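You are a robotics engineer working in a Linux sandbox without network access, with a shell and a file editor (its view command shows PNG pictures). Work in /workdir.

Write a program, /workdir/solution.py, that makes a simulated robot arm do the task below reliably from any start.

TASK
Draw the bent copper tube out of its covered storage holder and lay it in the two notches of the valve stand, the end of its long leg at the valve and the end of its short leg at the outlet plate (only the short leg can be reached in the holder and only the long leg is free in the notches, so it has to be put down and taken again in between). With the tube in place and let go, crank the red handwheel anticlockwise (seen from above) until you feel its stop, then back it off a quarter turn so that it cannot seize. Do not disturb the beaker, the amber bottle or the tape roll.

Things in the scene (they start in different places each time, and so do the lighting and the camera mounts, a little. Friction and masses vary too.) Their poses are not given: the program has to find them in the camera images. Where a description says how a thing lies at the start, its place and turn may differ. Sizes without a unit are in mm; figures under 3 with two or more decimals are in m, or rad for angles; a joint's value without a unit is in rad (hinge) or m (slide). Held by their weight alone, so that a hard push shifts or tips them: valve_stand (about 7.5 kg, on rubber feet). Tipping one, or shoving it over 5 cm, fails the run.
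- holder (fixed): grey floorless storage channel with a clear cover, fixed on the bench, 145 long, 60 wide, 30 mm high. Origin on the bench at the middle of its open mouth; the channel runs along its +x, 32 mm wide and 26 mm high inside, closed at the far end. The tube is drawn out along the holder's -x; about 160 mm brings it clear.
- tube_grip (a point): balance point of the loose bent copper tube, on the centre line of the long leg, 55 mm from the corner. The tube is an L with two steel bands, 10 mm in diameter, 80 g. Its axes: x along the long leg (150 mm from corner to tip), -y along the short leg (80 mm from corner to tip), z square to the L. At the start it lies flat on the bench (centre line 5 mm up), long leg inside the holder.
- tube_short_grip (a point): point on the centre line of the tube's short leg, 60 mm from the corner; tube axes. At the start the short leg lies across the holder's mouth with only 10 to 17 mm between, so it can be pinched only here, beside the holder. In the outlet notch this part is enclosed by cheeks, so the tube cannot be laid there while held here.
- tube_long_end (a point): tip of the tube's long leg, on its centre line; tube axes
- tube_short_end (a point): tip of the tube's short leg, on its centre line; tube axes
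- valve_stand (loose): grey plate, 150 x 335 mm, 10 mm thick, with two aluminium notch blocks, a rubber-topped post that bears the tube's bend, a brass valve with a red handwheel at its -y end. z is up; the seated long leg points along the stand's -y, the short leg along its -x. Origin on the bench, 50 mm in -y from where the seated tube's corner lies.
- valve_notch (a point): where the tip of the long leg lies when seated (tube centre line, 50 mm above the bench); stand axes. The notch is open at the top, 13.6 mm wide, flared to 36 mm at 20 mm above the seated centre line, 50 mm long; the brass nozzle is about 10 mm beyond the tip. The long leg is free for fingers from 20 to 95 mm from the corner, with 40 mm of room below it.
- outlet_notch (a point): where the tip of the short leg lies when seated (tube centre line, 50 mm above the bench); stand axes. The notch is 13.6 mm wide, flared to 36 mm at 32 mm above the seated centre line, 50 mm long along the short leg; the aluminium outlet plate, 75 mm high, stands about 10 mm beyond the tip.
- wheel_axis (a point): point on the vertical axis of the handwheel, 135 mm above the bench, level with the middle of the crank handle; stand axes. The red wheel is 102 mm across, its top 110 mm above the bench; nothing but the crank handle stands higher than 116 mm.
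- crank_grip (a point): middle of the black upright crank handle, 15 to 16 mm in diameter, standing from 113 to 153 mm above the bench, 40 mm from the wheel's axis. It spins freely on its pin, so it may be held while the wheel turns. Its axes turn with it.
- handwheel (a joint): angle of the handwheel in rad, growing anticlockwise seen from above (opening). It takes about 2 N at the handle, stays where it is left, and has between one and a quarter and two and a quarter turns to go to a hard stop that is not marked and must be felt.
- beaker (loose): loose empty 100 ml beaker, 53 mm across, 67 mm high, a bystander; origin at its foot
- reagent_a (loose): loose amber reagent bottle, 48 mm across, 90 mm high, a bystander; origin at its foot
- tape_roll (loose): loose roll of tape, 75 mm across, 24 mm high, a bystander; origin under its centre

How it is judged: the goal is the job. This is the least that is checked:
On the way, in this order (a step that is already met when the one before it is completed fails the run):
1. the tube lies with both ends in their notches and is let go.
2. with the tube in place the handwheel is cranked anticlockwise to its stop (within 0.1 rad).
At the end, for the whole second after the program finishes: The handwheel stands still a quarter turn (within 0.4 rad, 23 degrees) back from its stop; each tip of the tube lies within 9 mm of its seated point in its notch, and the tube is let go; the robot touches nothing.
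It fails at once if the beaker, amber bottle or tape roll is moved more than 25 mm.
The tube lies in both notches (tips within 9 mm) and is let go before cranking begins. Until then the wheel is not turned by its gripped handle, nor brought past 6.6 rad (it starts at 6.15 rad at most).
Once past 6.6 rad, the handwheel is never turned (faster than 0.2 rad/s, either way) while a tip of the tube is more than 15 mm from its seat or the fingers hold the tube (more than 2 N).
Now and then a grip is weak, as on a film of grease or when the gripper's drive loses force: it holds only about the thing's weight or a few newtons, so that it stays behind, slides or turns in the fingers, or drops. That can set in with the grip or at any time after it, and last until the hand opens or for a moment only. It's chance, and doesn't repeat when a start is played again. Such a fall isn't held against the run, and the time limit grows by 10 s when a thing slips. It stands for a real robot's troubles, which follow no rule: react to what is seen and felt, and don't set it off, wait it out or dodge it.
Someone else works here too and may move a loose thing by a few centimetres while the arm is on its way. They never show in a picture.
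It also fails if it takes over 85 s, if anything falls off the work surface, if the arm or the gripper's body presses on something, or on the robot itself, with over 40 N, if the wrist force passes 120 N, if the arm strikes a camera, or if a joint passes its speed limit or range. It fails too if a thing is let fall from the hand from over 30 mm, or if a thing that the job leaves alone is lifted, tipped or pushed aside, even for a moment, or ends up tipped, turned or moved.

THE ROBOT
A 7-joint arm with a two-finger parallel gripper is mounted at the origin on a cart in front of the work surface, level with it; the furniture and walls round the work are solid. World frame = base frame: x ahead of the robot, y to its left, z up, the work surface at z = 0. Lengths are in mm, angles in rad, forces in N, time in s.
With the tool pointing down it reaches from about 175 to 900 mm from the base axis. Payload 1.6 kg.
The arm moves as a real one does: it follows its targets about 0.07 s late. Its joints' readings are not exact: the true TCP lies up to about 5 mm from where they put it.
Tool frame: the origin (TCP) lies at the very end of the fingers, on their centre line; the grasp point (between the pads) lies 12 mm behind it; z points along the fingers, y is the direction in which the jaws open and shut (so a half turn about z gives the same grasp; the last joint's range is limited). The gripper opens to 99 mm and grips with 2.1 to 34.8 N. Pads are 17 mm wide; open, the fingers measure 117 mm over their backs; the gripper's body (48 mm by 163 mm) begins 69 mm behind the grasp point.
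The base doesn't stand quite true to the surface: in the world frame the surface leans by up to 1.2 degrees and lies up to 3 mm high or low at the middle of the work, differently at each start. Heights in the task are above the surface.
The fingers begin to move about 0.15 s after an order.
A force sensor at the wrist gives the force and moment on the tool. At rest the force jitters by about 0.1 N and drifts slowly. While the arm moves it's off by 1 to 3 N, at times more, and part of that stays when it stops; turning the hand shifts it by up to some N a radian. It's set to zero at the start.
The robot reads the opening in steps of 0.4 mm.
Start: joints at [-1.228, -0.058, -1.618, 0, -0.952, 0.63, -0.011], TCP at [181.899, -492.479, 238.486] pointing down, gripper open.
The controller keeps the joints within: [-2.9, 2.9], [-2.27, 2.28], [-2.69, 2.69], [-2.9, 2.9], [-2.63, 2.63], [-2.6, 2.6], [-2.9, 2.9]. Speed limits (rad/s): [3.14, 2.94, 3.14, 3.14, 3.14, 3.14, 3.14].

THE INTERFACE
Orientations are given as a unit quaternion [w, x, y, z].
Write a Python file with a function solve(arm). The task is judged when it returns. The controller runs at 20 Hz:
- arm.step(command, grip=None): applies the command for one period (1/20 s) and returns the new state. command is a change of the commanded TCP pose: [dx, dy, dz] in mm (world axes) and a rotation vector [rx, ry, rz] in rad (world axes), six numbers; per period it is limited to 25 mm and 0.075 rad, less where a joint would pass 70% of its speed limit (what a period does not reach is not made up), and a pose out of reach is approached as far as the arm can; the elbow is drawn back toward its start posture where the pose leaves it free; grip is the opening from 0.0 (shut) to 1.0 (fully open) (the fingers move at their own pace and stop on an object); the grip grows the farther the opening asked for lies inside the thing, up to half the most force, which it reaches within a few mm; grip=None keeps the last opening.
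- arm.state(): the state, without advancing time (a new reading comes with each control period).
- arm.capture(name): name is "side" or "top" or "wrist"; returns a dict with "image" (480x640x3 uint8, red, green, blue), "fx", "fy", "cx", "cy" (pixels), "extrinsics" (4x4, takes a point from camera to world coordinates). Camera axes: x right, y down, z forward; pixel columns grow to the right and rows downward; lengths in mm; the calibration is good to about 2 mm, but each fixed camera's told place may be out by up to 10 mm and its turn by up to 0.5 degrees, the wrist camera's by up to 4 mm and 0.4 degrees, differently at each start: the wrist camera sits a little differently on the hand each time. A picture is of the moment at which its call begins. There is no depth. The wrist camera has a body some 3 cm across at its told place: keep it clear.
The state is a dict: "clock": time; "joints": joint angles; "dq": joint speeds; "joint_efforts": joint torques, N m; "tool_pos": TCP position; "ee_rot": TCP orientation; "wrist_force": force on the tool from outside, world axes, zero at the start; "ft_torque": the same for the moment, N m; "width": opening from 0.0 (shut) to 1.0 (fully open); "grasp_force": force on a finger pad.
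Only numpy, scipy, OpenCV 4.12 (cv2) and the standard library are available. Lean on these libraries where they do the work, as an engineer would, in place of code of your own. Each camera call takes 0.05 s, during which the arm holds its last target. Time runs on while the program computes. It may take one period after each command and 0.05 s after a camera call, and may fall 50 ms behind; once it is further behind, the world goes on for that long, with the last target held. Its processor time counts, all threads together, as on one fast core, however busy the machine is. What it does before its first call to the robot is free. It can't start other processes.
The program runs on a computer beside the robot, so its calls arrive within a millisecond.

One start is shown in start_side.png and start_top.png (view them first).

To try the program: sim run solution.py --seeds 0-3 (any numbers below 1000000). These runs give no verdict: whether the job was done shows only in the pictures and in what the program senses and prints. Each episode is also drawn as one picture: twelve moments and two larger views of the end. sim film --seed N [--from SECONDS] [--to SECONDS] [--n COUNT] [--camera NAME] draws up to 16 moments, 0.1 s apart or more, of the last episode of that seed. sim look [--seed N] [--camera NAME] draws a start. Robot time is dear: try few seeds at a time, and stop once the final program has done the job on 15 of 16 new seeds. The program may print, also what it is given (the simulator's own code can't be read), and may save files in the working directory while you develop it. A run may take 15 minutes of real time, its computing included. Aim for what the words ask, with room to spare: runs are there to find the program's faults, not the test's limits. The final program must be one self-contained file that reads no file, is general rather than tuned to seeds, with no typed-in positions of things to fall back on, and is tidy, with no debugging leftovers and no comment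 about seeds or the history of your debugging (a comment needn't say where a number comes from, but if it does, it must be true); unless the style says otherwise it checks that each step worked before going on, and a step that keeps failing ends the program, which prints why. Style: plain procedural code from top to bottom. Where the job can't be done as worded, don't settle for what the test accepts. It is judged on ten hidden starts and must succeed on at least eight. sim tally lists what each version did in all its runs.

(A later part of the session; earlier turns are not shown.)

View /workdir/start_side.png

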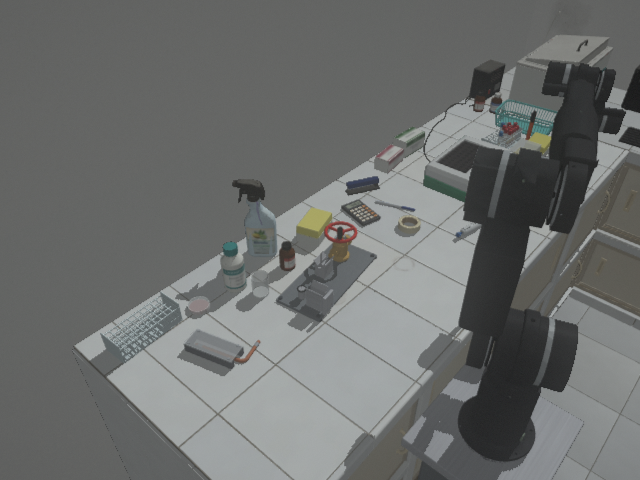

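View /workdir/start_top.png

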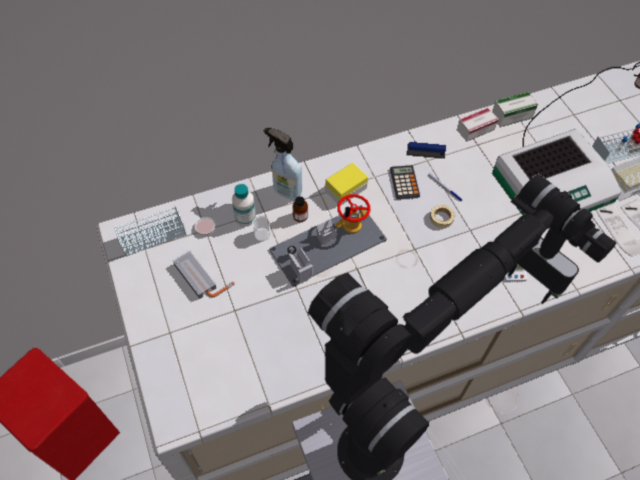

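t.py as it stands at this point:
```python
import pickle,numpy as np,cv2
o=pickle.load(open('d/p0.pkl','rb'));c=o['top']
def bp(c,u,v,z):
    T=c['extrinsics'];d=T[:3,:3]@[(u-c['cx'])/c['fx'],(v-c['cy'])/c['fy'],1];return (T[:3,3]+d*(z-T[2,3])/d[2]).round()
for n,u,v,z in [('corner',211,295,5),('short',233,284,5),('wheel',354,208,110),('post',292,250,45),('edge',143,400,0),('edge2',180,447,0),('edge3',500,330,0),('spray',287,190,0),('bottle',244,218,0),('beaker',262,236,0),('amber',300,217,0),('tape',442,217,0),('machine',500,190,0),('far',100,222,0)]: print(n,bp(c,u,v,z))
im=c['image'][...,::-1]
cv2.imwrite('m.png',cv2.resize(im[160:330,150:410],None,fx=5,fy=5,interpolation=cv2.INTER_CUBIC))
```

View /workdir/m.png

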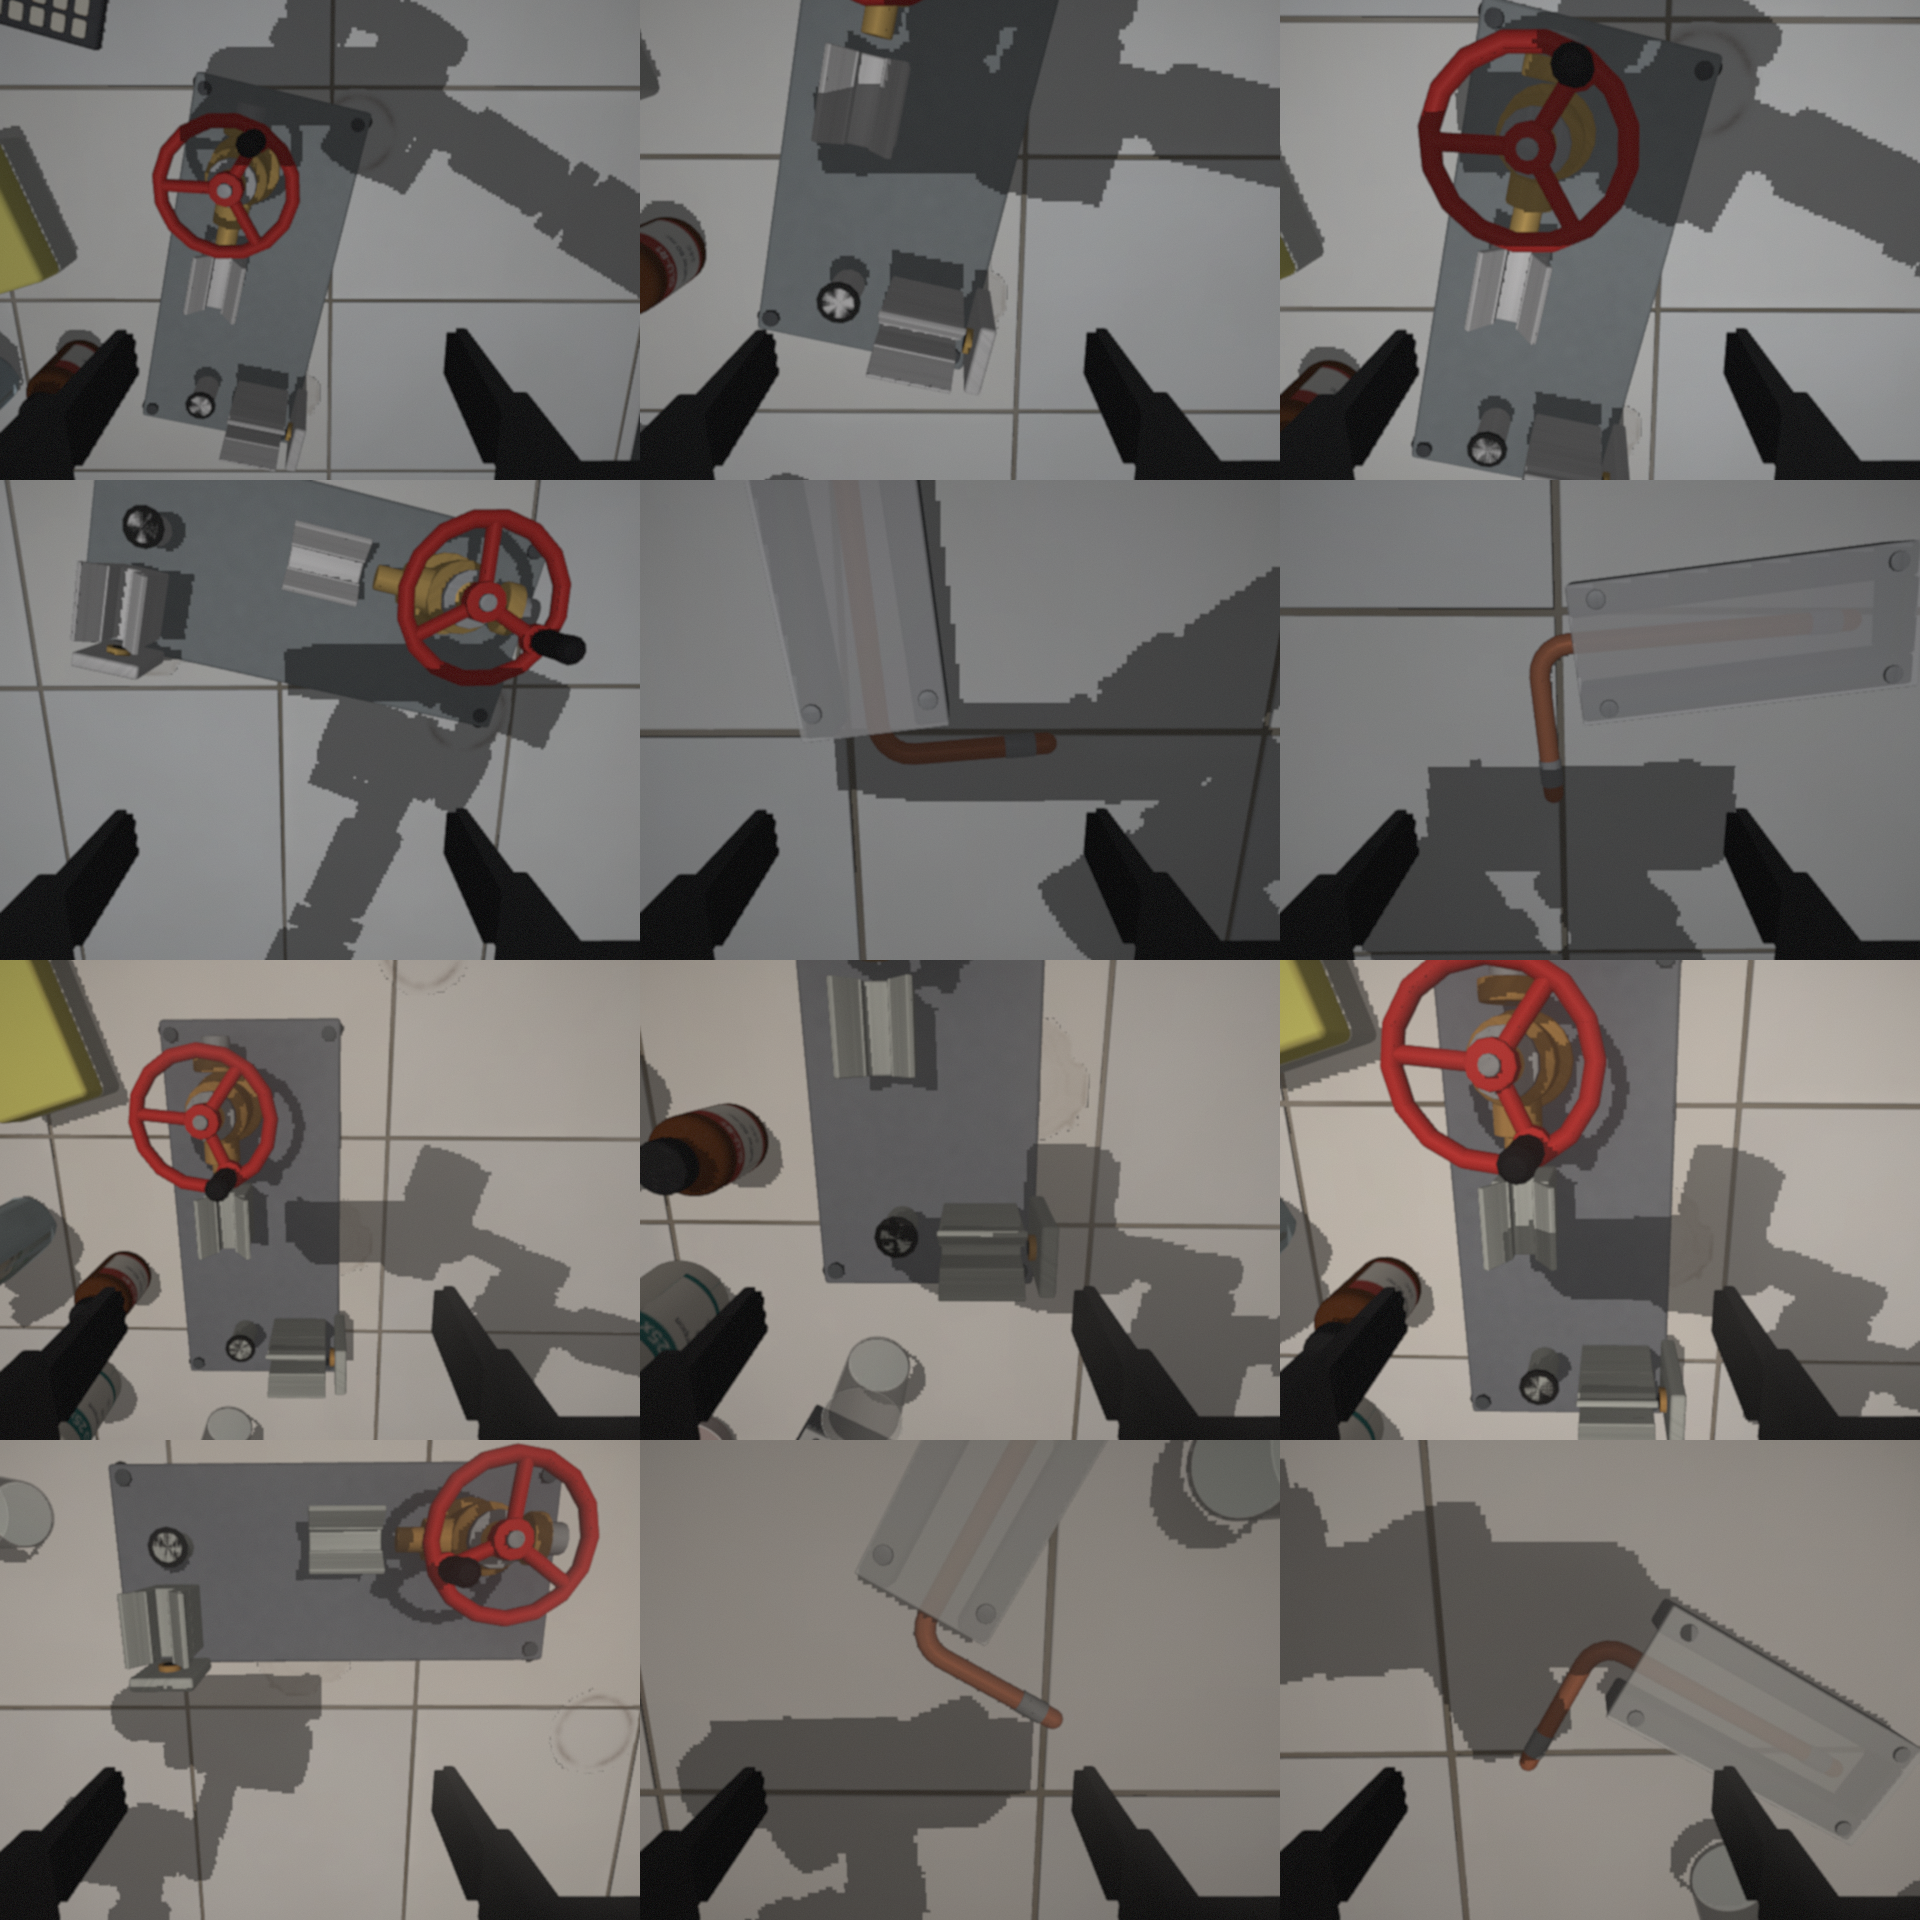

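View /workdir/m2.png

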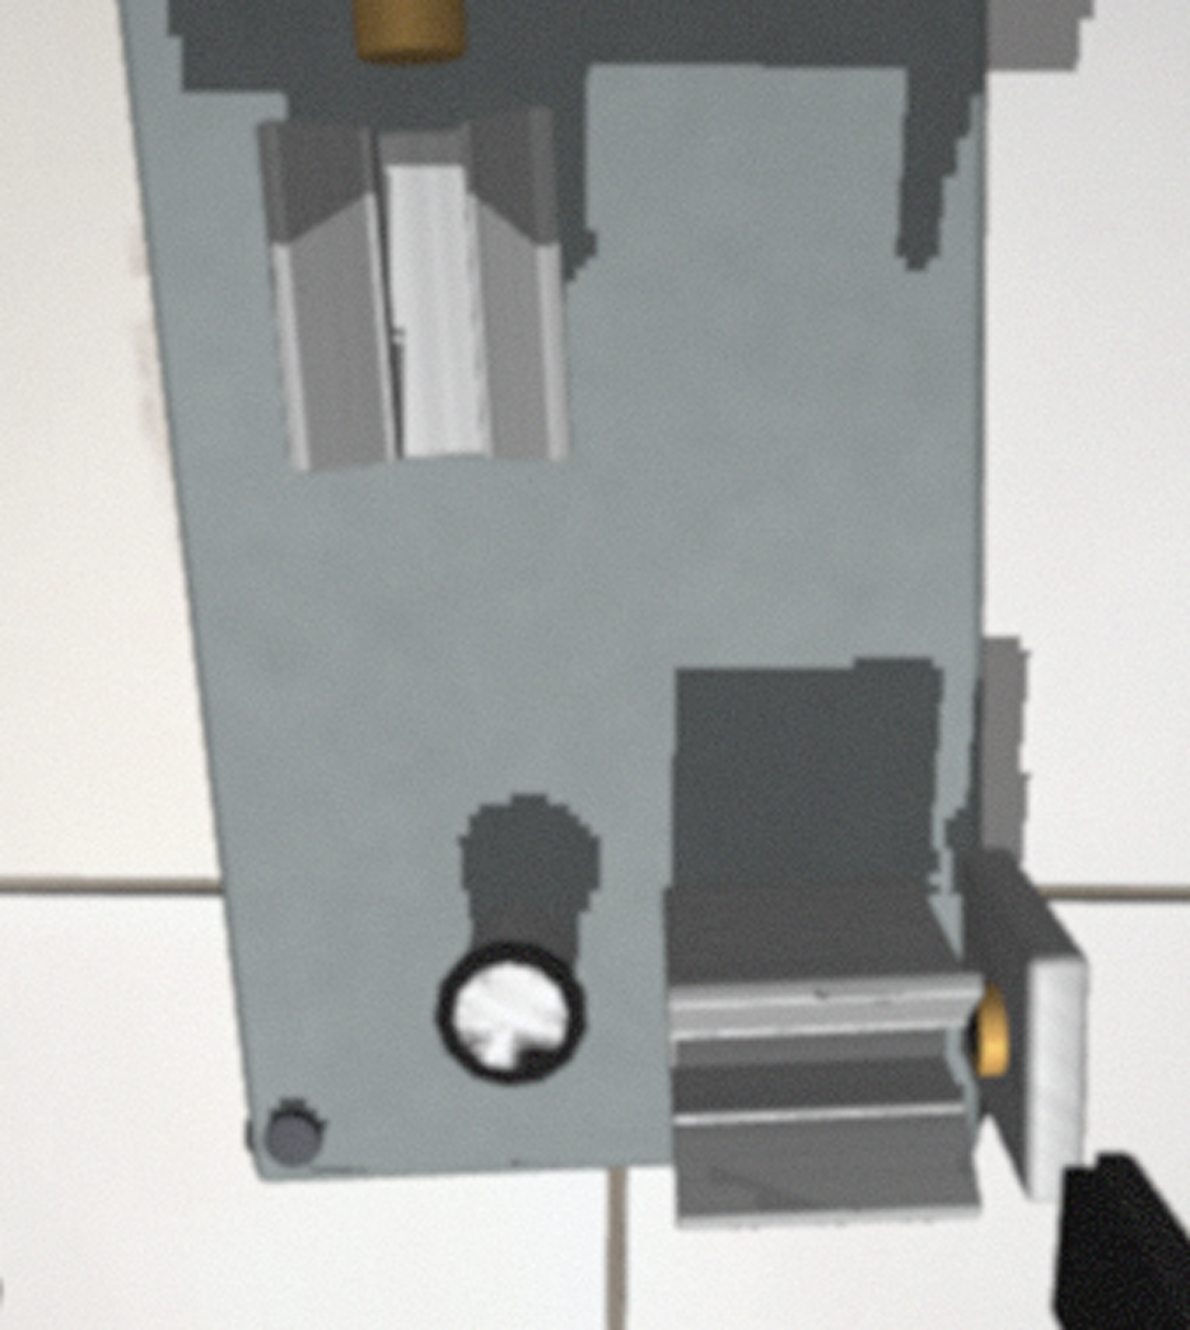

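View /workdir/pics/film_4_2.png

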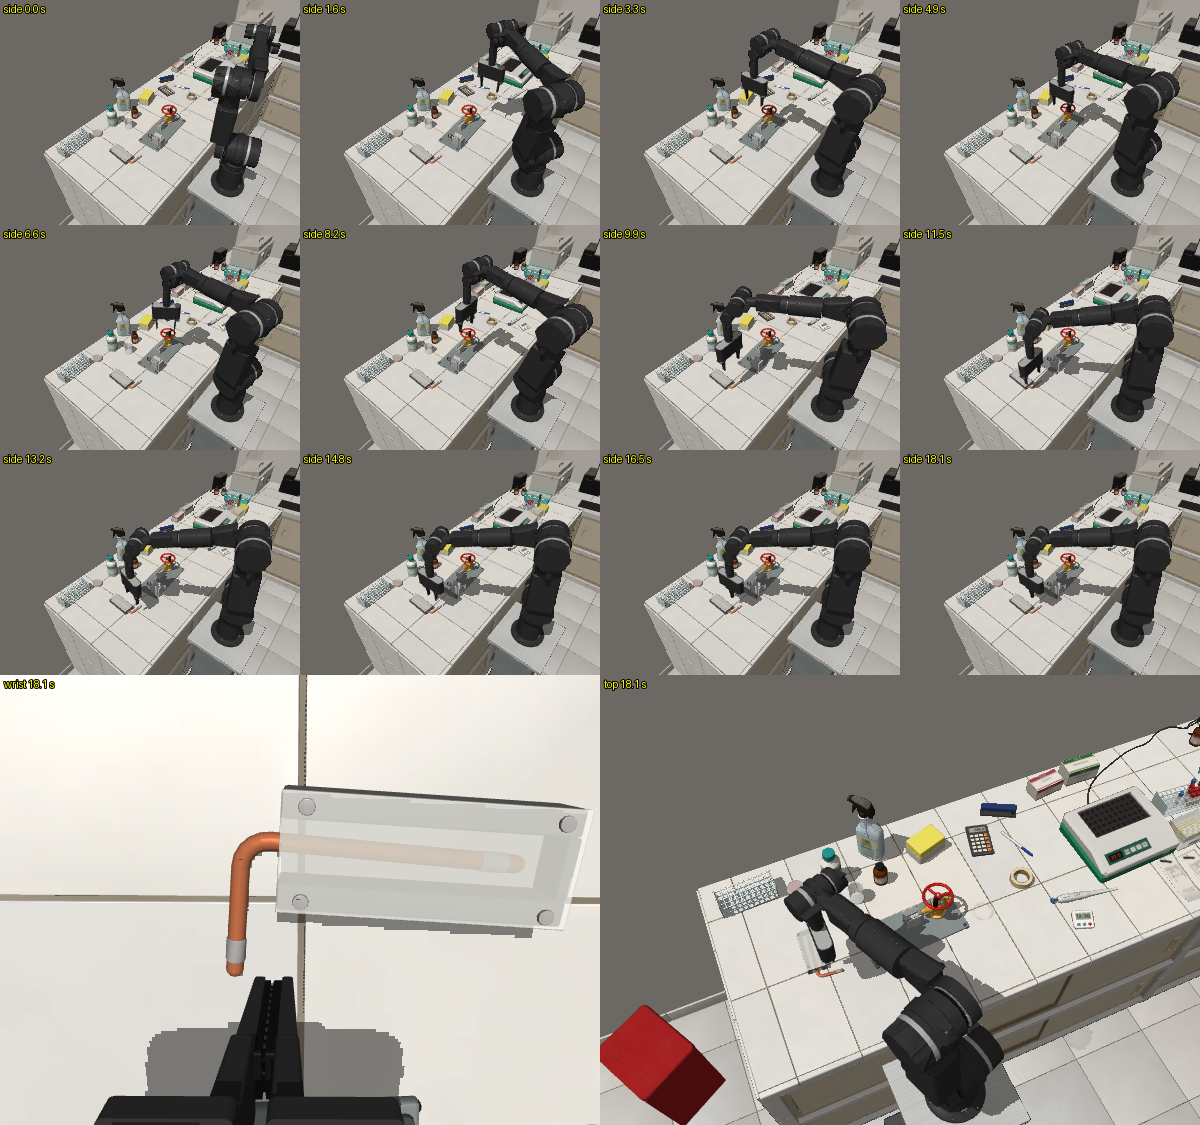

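```bash
cd /workdir; cat > lib.py <<'E'
import pickle,numpy as np,cv2
from scipy.spatial.transform import Rotation as Rot
np.set_printoptions(precision=3,suppress=True,linewidth=150)
def load(f): return pickle.load(open(f,'rb'))
def toolT(s):
    w,x,y,z=s['ee_rot'];T=np.eye(4);T[:3,:3]=Rot.from_quat([x,y,z,w]).as_matrix();T[:3,3]=s['tool_pos'];return T
def grid(I,n=3):
    I=list(I)
    while len(I)%n: I.append(I[0]*0)
    return np.vstack([np.hstack(I[i:i+n]) for i in range(0,len(I),n)])
E
cat > t.py <<'E'
from lib import *
I=[];J=[]
for f in (518,574,499):
    o=load(f'd/p1_{f}.pkl');w=[c for c in o if c['name']=='wrist']
    print(w[0]['fx'],w[0]['cx'],w[0]['cy']);print(np.linalg.inv(toolT(w[3]['s']))@w[3]['extrinsics'],np.linalg.inv(toolT(w[7]['s']))@w[7]['extrinsics'][:,3])
    for k in (7,8,9):
        J.append(cv2.resize(cv2.convertScaleAbs(w[k]['image'][310:400,{7:90,8:170,9:240}[k]:][:,:100,::-1],alpha=2.5),None,fx=5,fy=5,interpolation=cv2.INTER_NEAREST))
    J.append(cv2.resize(cv2.convertScaleAbs(w[7]['image'][310:400,410:510,::-1],alpha=2.5),None,fx=5,fy=5,interpolation=cv2.INTER_NEAREST))
    for c in (o[0],w[0],w[7]):
        im=cv2.GaussianBlur(c['image'].astype(np.float32),(0,0),1)+4
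        L=np.log(im);a=L[...,0]-L[...,1];b=L[...,1]-L[...,2]
        br=im.sum(2)>np.percentile(im.sum(2),60);a-=np.median(a[br]);b-=np.median(b[br])
        I.append(np.dstack([np.clip(a*2000,0,255),np.clip(b*250,0,255),np.clip(a*200,0,255)]).astype(np.uint8))
    im=w[7]['image']
cv2.imwrite('m.png',grid(I));cv2.imwrite('m2.png',grid(J,4))
def ab(c,u,v):
    im=cv2.GaussianBlur(c['image'].astype(np.float32),(0,0),1)+4
    L=np.log(im);a=L[...,0]-L[...,1];b=L[...,1]-L[...,2]
    br=im.sum(2)>np.percentile(im.sum(2),60);a-=np.median(a[br]);b-=np.median(b[br]);return im[v,u],round(float(a[v,u]),2),round(float(b[v,u]),2)
W={f:[c for c in load(f'd/p1_{f}.pkl') if c['name']=='wrist'] for f in (518,574,499)}
for n,f,k,u,v in [('cu',499,7,252,240),('cu sh',499,6,350,287),('cu',518,7,262,240),('cu sh',518,6,320,270),('cu',574,6,335,245),('cu',574,7,300,235),('cover',499,7,400,192),('cover',518,7,400,153),('red',574,3,110,100),('red',518,3,350,150),('brass',574,3,237,160),('brass',499,3,257,195),('amber',574,2,70,205),('amber',499,1,15,120),('post',499,2,269,290),('handle',574,3,240,205),('handle',518,3,292,65),('finger',574,3,470,390),('plate',574,3,330,380),('plate sh',518,2,330,60)]: print(n,ab(W[f][k],u,v))
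E
python3 t.py
```

View /workdir/m.png

View /workdir/m2.png

```text
512.3562404108346 318.1873919862721 244.13187153357512
[[  -0.       0.955    0.298  -79.392]
 [  -1.      -0.       0.001  -10.709]
 [   0.001   -0.298    0.955 -149.475]
 [   0.       0.       0.       1.   ]] [ -79.26   -10.663 -149.573    1.   ]
512.3562404108346 318.1873919862721 244.13187153357512
[[  -0.       0.955    0.297  -79.389]
 [  -1.      -0.001    0.001  -10.689]
 [   0.001   -0.297    0.955 -149.546]
 [   0.       0.       0.       1.   ]] [ -79.279  -10.661 -149.617    1.   ]
512.3562404108346 318.1873919862721 244.13187153357512
[[  -0.       0.955    0.297  -79.384]
 [  -1.      -0.001    0.001  -10.652]
 [   0.001   -0.297    0.955 -149.643]
 [   0.       0.       0.       1.   ]] [ -79.284  -10.67  -149.64     1.   ]
cu (array([96.103, 61.461, 46.41 ], dtype=float32), 0.44, 0.27)
cu sh (array([62.34 , 40.576, 31.343], dtype=float32), 0.42, 0.25)
cu (array([105.974,  68.138,  52.038], dtype=float32), 0.45, 0.27)
cu sh (array([66.476, 44.265, 34.846], dtype=float32), 0.41, 0.24)
cu (array([98.939, 67.188, 54.084], dtype=float32), 0.35, 0.17)
cu (array([103.291,  67.593,  52.407], dtype=float32), 0.38, 0.21)
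cover (array([111.112, 106.072, 101.828], dtype=float32), 0.04, 0.03)
cover (array([117.096, 111.265, 110.081], dtype=float32), 0.06, 0.01)
red (array([165.601,  53.265,  49.74 ], dtype=float32), 1.09, 0.02)
red (array([79.431, 27.685, 26.391], dtype=float32), 1.06, 0.05)
brass (array([172.396,  54.341,  50.466], dtype=float32), 1.11, 0.03)
brass (array([162.864, 133.487,  77.088], dtype=float32), 0.19, 0.54)
amber (array([43.491, 26.899, 19.396], dtype=float32), 0.44, 0.28)
amber (array([43.214, 25.891, 17.666], dtype=float32), 0.51, 0.37)
post (array([67.855, 67.771, 68.154], dtype=float32), -0.01, -0.01)
handle (array([44.571, 40.592, 39.474], dtype=float32), 0.05, -0.02)
handle (array([21.294, 21.294, 22.64 ], dtype=float32), 0.0, -0.06)
finger (array([39.523, 38.418, 36.958], dtype=float32), -0.01, -0.01)
plate (array([108.258, 107.69 , 108.562], dtype=float32), -0.04, -0.06)
plate sh (array([55.836, 58.074, 59.408], dtype=float32), -0.03, -0.02)
```

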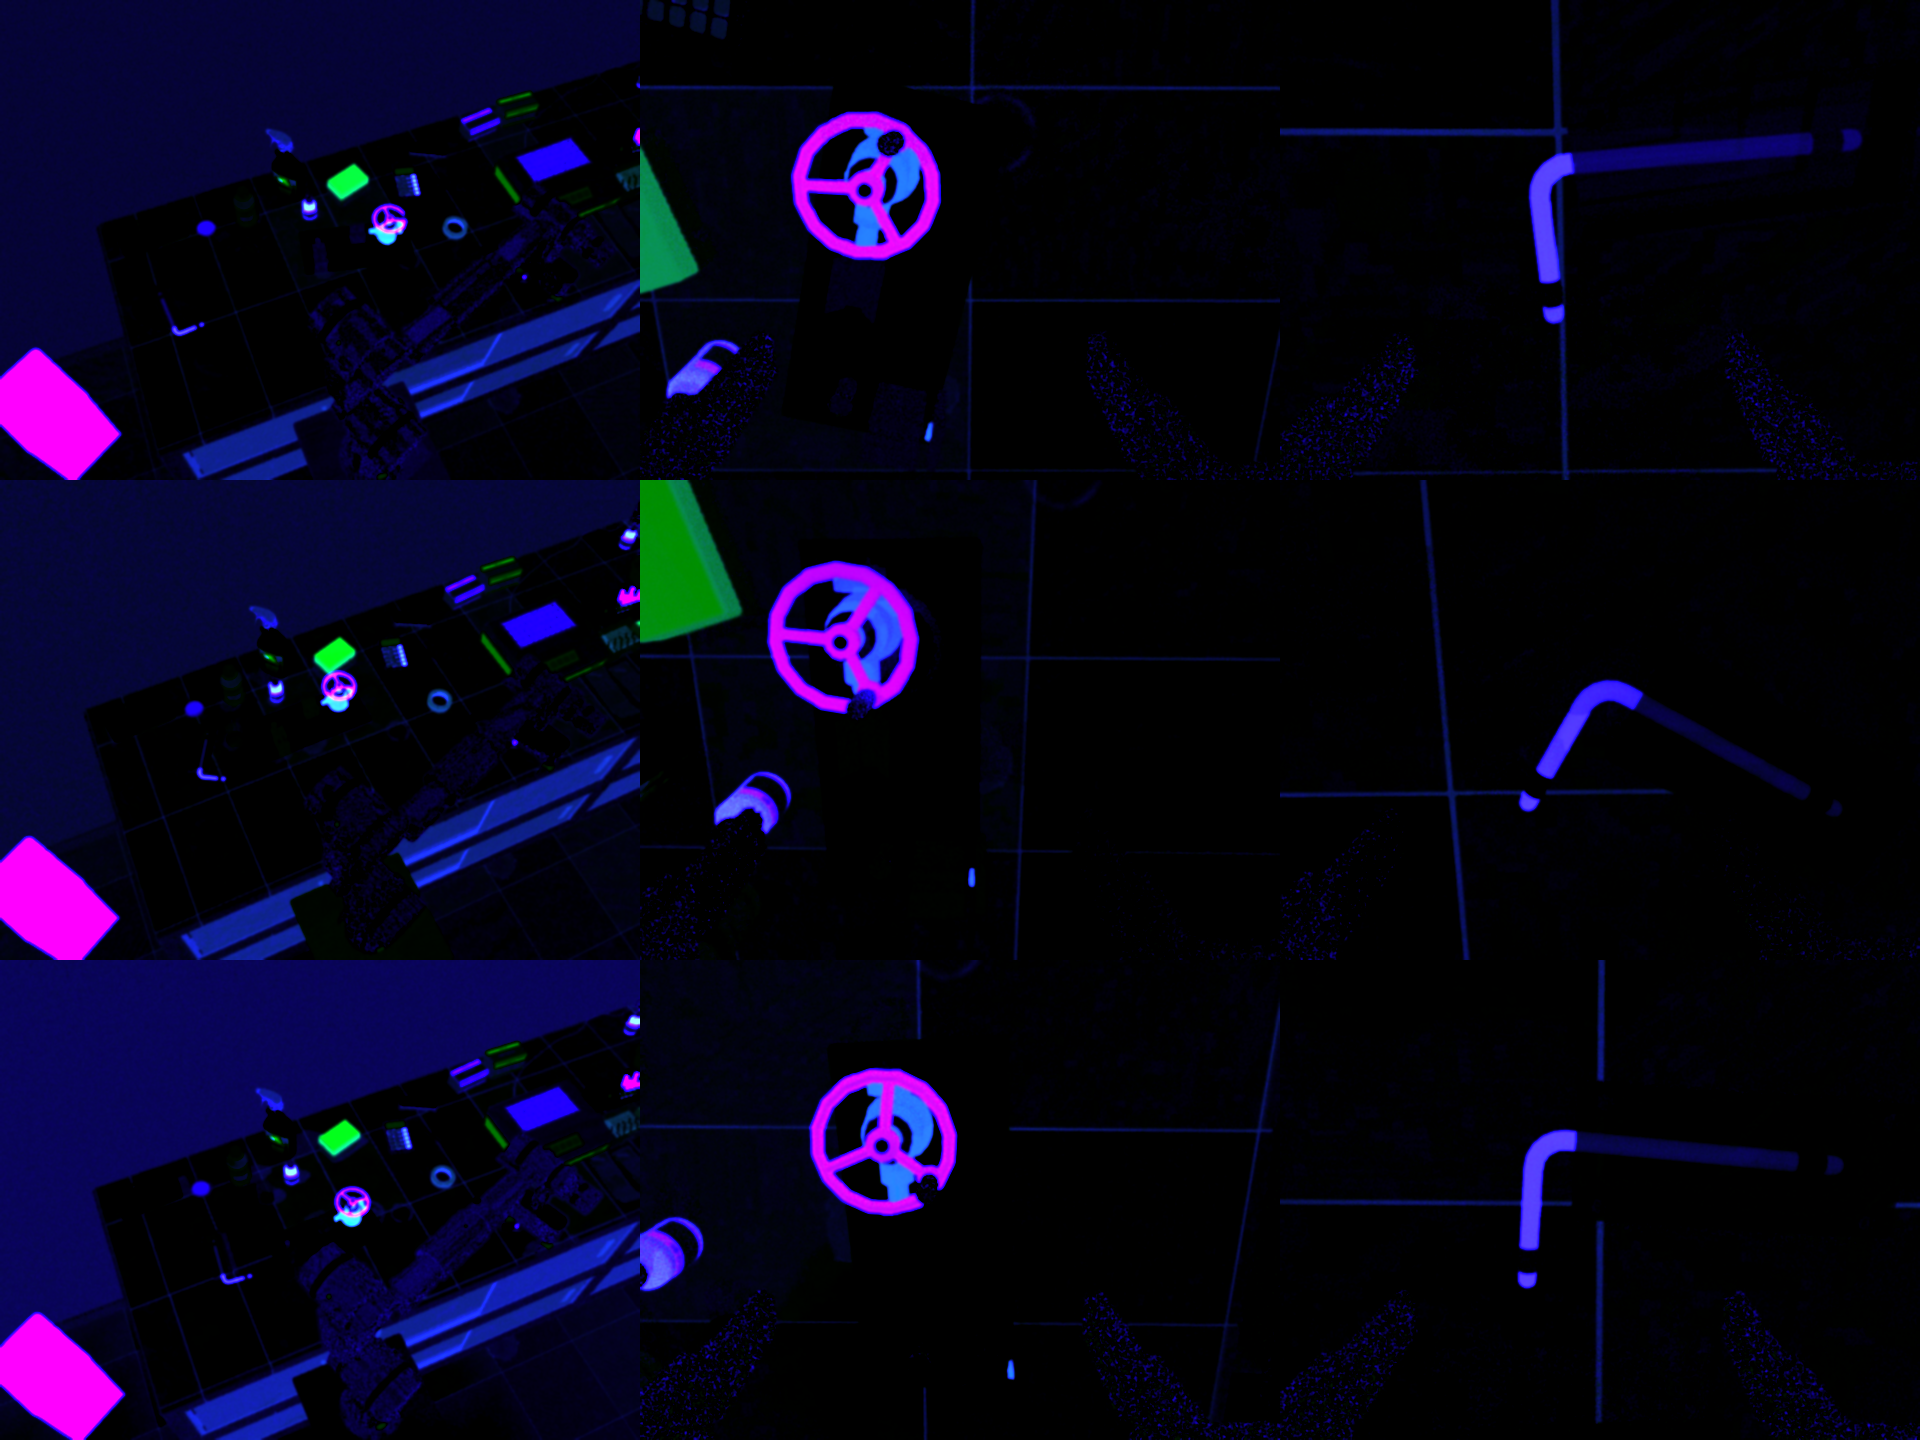

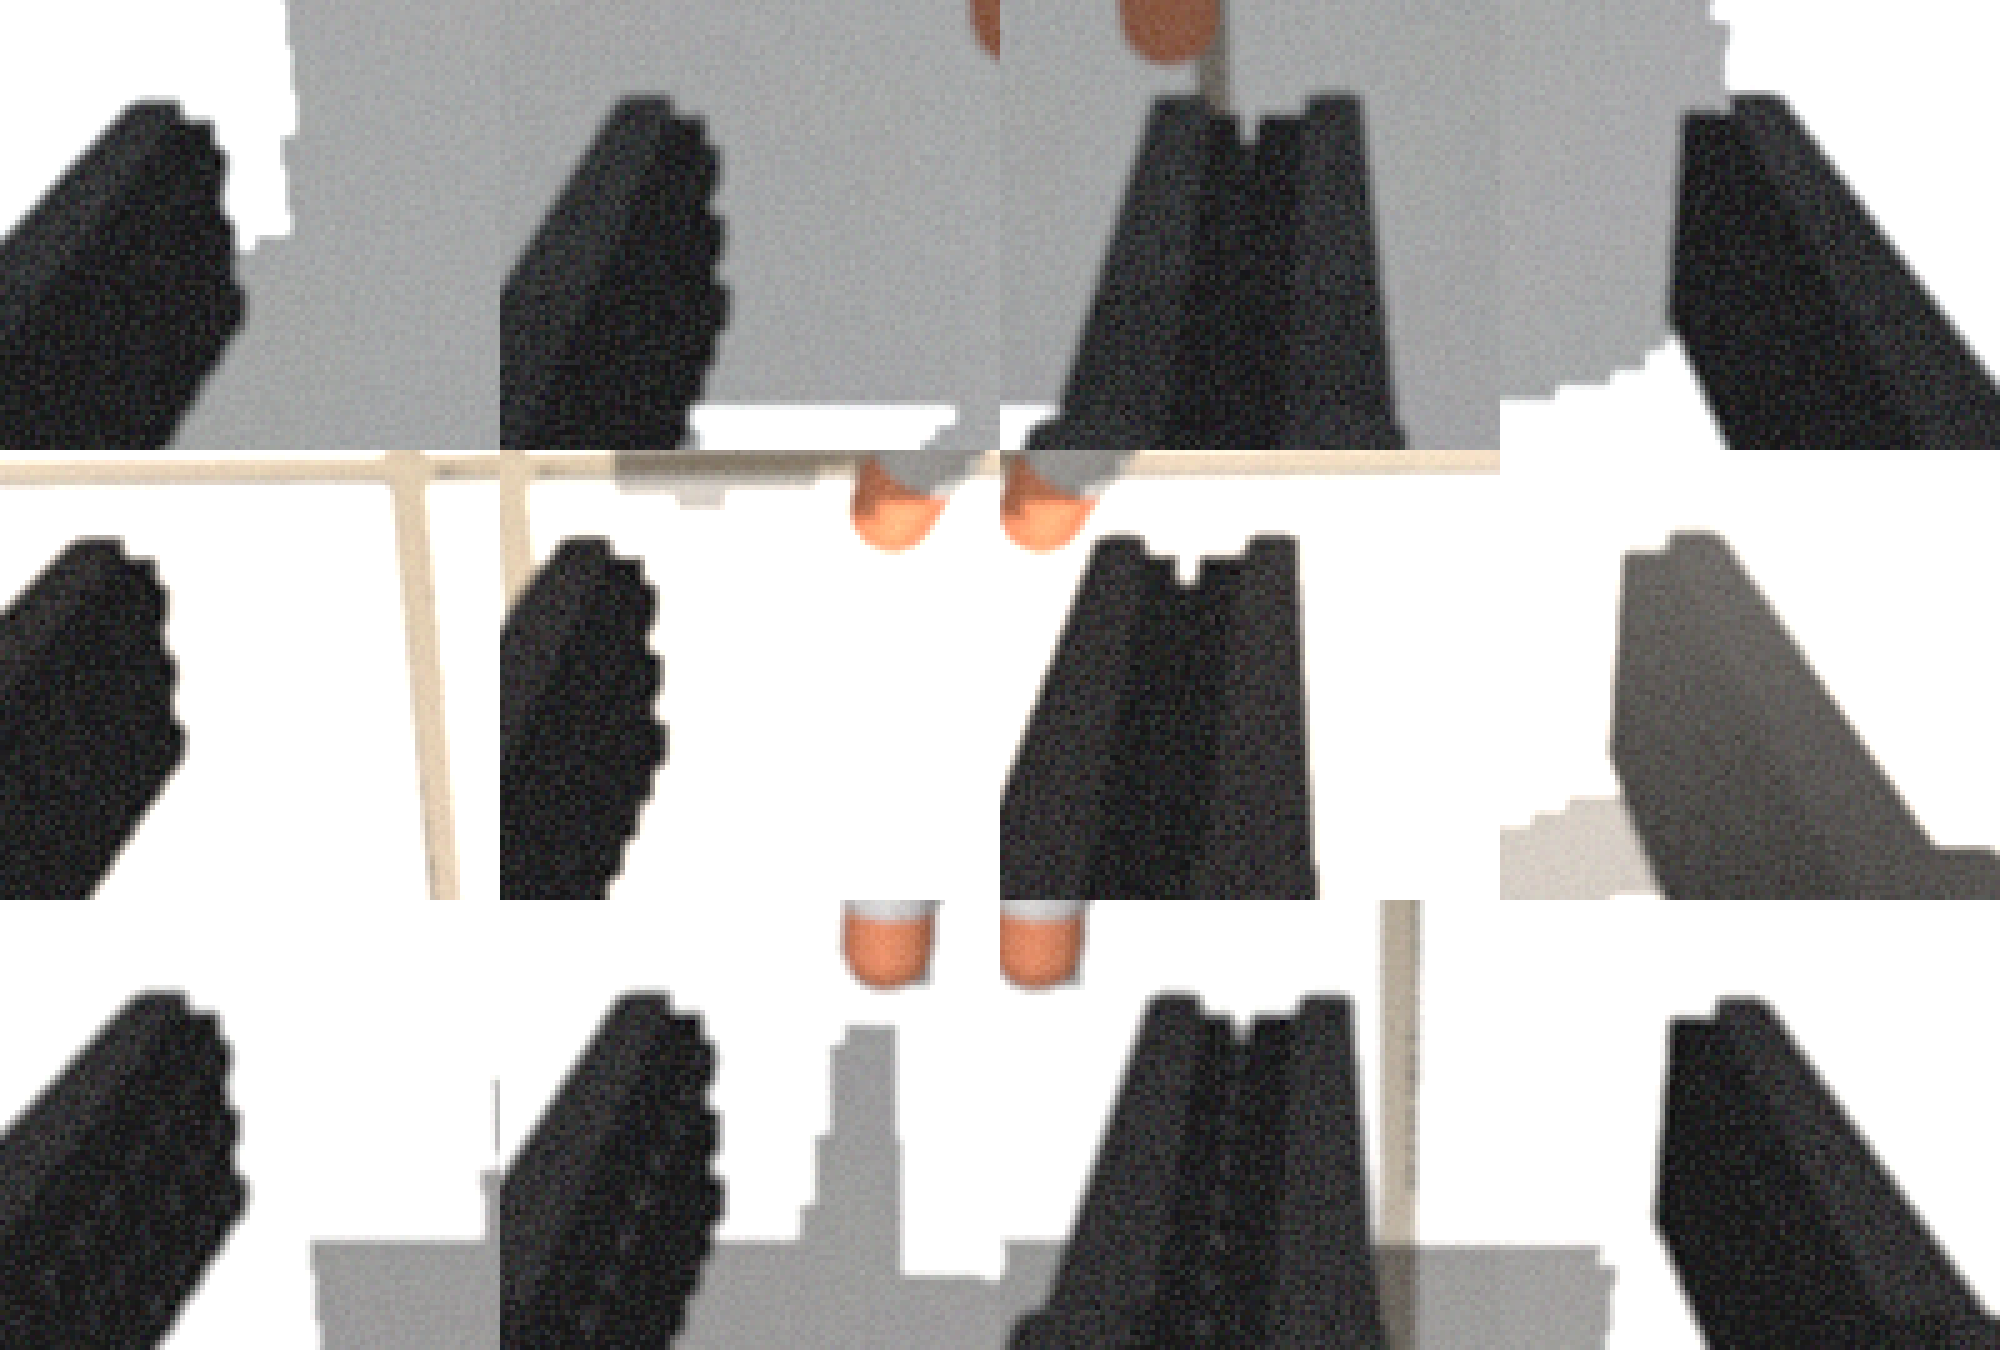

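```bash
cd /workdir; cat >> lib.py <<'E'
from scipy.optimize import least_squares
from scipy.ndimage import map_coordinates
def proj(c,P,T=None):
    T=c['extrinsics'] if T is None else T
    q=(np.asarray(P,float)-T[:3,3])@T[:3,:3];return np.stack([c['fx']*q[...,0]/q[...,2]+c['cx'],c['fy']*q[...,1]/q[...,2]+c['cy']],-1)
def bp(c,uv,z,T=None):
    T=c['extrinsics'] if T is None else T;uv=np.asarray(uv,float)
    d=np.stack([(uv[...,0]-c['cx'])/c['fx'],(uv[...,1]-c['cy'])/c['fy'],np.ones(uv.shape[:-1])],-1)@T[:3,:3].T
    return T[:3,3]+d*((z-T[2,3])/d[...,2])[...,None]
def chroma(c):
    im=cv2.GaussianBlur(c['image'].astype(np.float32),(0,0),0.8)+4
    L=np.log(im);a=L[...,0]-L[...,1];b=L[...,1]-L[...,2]
    br=im.sum(2)>np.percentile(im.sum(2),60);return a-np.median(a[br]),b-np.median(b[br]),L.mean(2)
E
cat > ba.py <<'E'
from lib import *
init={518:{'w':{0:(226,186),3:(248,140),4:(484,117)},'p':{0:(201,405),2:(198,302),3:(207,448),4:(143,46)}},
574:{'w':{0:(203,157),3:(212,100),4:(512,95)},'p':{0:(240,388),2:(256,277),3:(259,426),4:(167,107)}},
499:{'w':{3:(237,115),4:(505,107)},'p':{2:(286,289),3:(286,436),4:(166,128)}}}
def circ(c,img,uv,z,r0,r1,sign):
    C=bp(c,np.array(uv),z);th=np.linspace(0,2*np.pi,96,endpoint=False);E=np.c_[np.cos(th),np.sin(th),0*th]
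    for it in range(3):
        rs=np.arange(r0,r1,0.1);q=proj(c,C+E[:,None]*rs[None,:,None]);v=map_coordinates(img,[q[...,1],q[...,0]],order=1)
        g=sign*(v[:,10:]-v[:,:-10]);r=rs[5:-5][g.argmax(1)]
        f=least_squares(lambda p:E[:,:2]@p[:2]+p[2]-r,[0,0,np.median(r)],loss='cauchy',f_scale=.4).x;C[:2]+=f[:2]
    return proj(c,C),f[2]
for f in init:
    w=[c for c in load(f'd/p1_{f}.pkl') if c['name']=='wrist'];obs=[]
    for k,uv in init[f]['w'].items():
        a,b,l=chroma(w[k]);u,r=circ(w[k],a,uv,105,46,58,-1);obs.append((0,k,u));u2,r2=circ(w[k],a,uv,105,36,46,1);print('w',k,u,u2,r,r2)
    for k,uv in init[f]['p'].items():
        a,b,l=chroma(w[k]);u,r=circ(w[k],l,uv,45,10,16,1);obs.append((1,k,u));print('p',k,u,r)
    def D(p):
        T=np.eye(4);T[:3,:3]=Rot.from_rotvec(p[3:6]).as_matrix();T[:3,3]=p[:3];return T
    def res(p):
        return np.r_[np.concatenate([(proj(w[k],p[6+3*i:9+3*i],w[k]['extrinsics']@D(p))-u)/.3 for i,k,u in obs]),p[:3]/2.5,p[3:6]/.004]
    p0=np.r_[np.zeros(6),bp(w[3],np.array(init[f]['w'][3]),105),bp(w[3],np.array(init[f]['p'][3]),45)]
    r=least_squares(res,p0);p=r.x;print(f,p[:3],np.degrees(p[3:6]),p[6:9],p[9:],np.linalg.norm(p[6:8]-p[9:11]),p[8]-p[11],r.fun)
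    T=np.linalg.inv(toolT(w[7]['s']))@w[7]['extrinsics']@D(p)
    fin={518:[(133,334),(447,332.6),(138.5,371),(443.5,374)],574:[(123,332),(435,330),(127,369),(432,371)],499:[(134,333),(444,333.5),(139.5,370),(441,374)]}[f]
    print(bp(w[7],np.array(fin)-.5,-2,T))
    # ortho
    y=(p[9:11]-p[6:8]);y/=np.linalg.norm(y);x=np.array([y[1],-y[0]]);I=[]
    for k,z in ((3,10),(4,10),(2,70),(2,82)):
        gx,gy=np.meshgrid(np.arange(-130,70,.4),np.arange(50,-330,-.4))
        P=np.dstack([p[9]+gx*x[0]+gy*y[0],p[10]+gx*x[1]+gy*y[1],gx*0+z+p[11]-45]);q=proj(w[k],P,w[k]['extrinsics']@D(p)).astype(np.float32)
        im=cv2.convertScaleAbs(cv2.remap(w[k]['image'][...,::-1],q[...,0],q[...,1],cv2.INTER_CUBIC),alpha=1.5)
        for t in range(-120,70,20): cv2.line(im,(int((t+130)*2.5),0),(int((t+130)*2.5),950),(0,160,0) if t else (255,0,0),1)
        for t in range(40,-330,-20): cv2.line(im,(0,int((50-t)*2.5)),(500,int((50-t)*2.5)),(0,160,0) if t else (255,0,0),1);cv2.putText(im,str(t),(0,int((50-t)*2.5)),0,.4,(0,0,255))
        I.append(im)
    cv2.imwrite(f'o{f}.png',np.hstack(I))
E
python3 ba.py
```

View /workdir/o574.png

```text
w 0 [226.135 188.585] [225.964 188.184] 49.8822958478319 41.095809544137936
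w 3 [249.424 147.167] [249.052 147.312] 49.982210569913335 40.71532227042495
w 4 [482.517 121.625] [482.468 121.25 ] 49.599436428757414 40.35920758078702
p 0 [200.105 405.126] 13.563202962225308
p 2 [198.105 302.172] 13.494398975042738
p 3 [206.56  449.041] 13.785988102614743
p 4 [143.067  46.536] 13.39961853166126
518 [-2.703 -1.356 -0.377] [ 0.318  0.385 -0.28 ] [ 586.069 -306.911  106.015] [629.449 -95.216  45.366] 216.09422119210353 60.648788206539955 [ 0.705  0.189 -0.355 -0.059  0.097 -0.134  0.249 -0.645 -0.512  0.017  0.179  0.279 -0.176  0.193 -1.081 -0.542 -0.151  1.389  1.682 -1.222]
[[ -5.575  49.865  -2.   ]
 [ -6.574 -49.91   -2.   ]
 [  7.709  49.39   -2.   ]
 [  8.348 -49.965  -2.   ]]
w 0 [203.101 160.429] [202.249 160.203] 49.59178787501037 40.41164186948096
w 3 [213.025 104.487] [212.672 103.856] 49.51425308537878 40.11441502300392
w 4 [509.976  99.24 ] [509.793  99.075] 49.57008497025712 40.21784232625019
p 0 [240.036 388.14 ] 13.457699919189166
p 2 [256.142 276.939] 13.244029534858766
p 3 [258.793 426.751] 13.476168654242212
p 4 [167.556 107.202] 13.442440591604758
574 [ 1.57  -1.612 -0.463] [ 0.231  0.179 -0.25 ] [ 650.047 -209.121  103.814] [642.211   5.941  41.665] 215.2044996690103 62.149597382326824 [-0.357  0.526  0.172 -0.469 -0.183  0.061  0.307 -1.029 -0.583  0.368  0.562  0.593  0.219 -0.169  0.628 -0.645 -0.185  1.007  0.783 -1.093]
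[[ -6.255  49.423  -2.   ]
 [ -7.468 -49.716  -2.   ]
 [  7.039  49.537  -2.   ]
 [  7.271 -49.803  -2.   ]]
w 3 [236.399 121.361] [236.312 121.29 ] 49.051990388582624 40.152195008458875
w 4 [504.032 111.838] [503.571 111.397] 49.13382820836715 40.12460120124325
p 2 [285.637 288.999] 13.187460321560012
p 3 [285.044 436.82 ] 13.516694466230282
p 4 [165.731 128.748] 13.189224468371611
499 [-1.278 -2.743 -0.794] [ 0.169 -0.017 -0.517] [ 544.768 -194.241  102.755] [528.449  20.803  42.668] 215.66147158562114 60.08730038588464 [ 0.133  0.059  0.085 -0.156 -0.92  -0.136  0.835 -0.032 -0.174  0.189 -0.511 -1.097 -0.318  0.739 -0.072 -2.257]
[[ -6.549  49.366  -2.   ]
 [ -7.457 -49.382  -2.   ]
 [  6.799  48.866  -2.   ]
 [  7.163 -49.589  -2.   ]]
```

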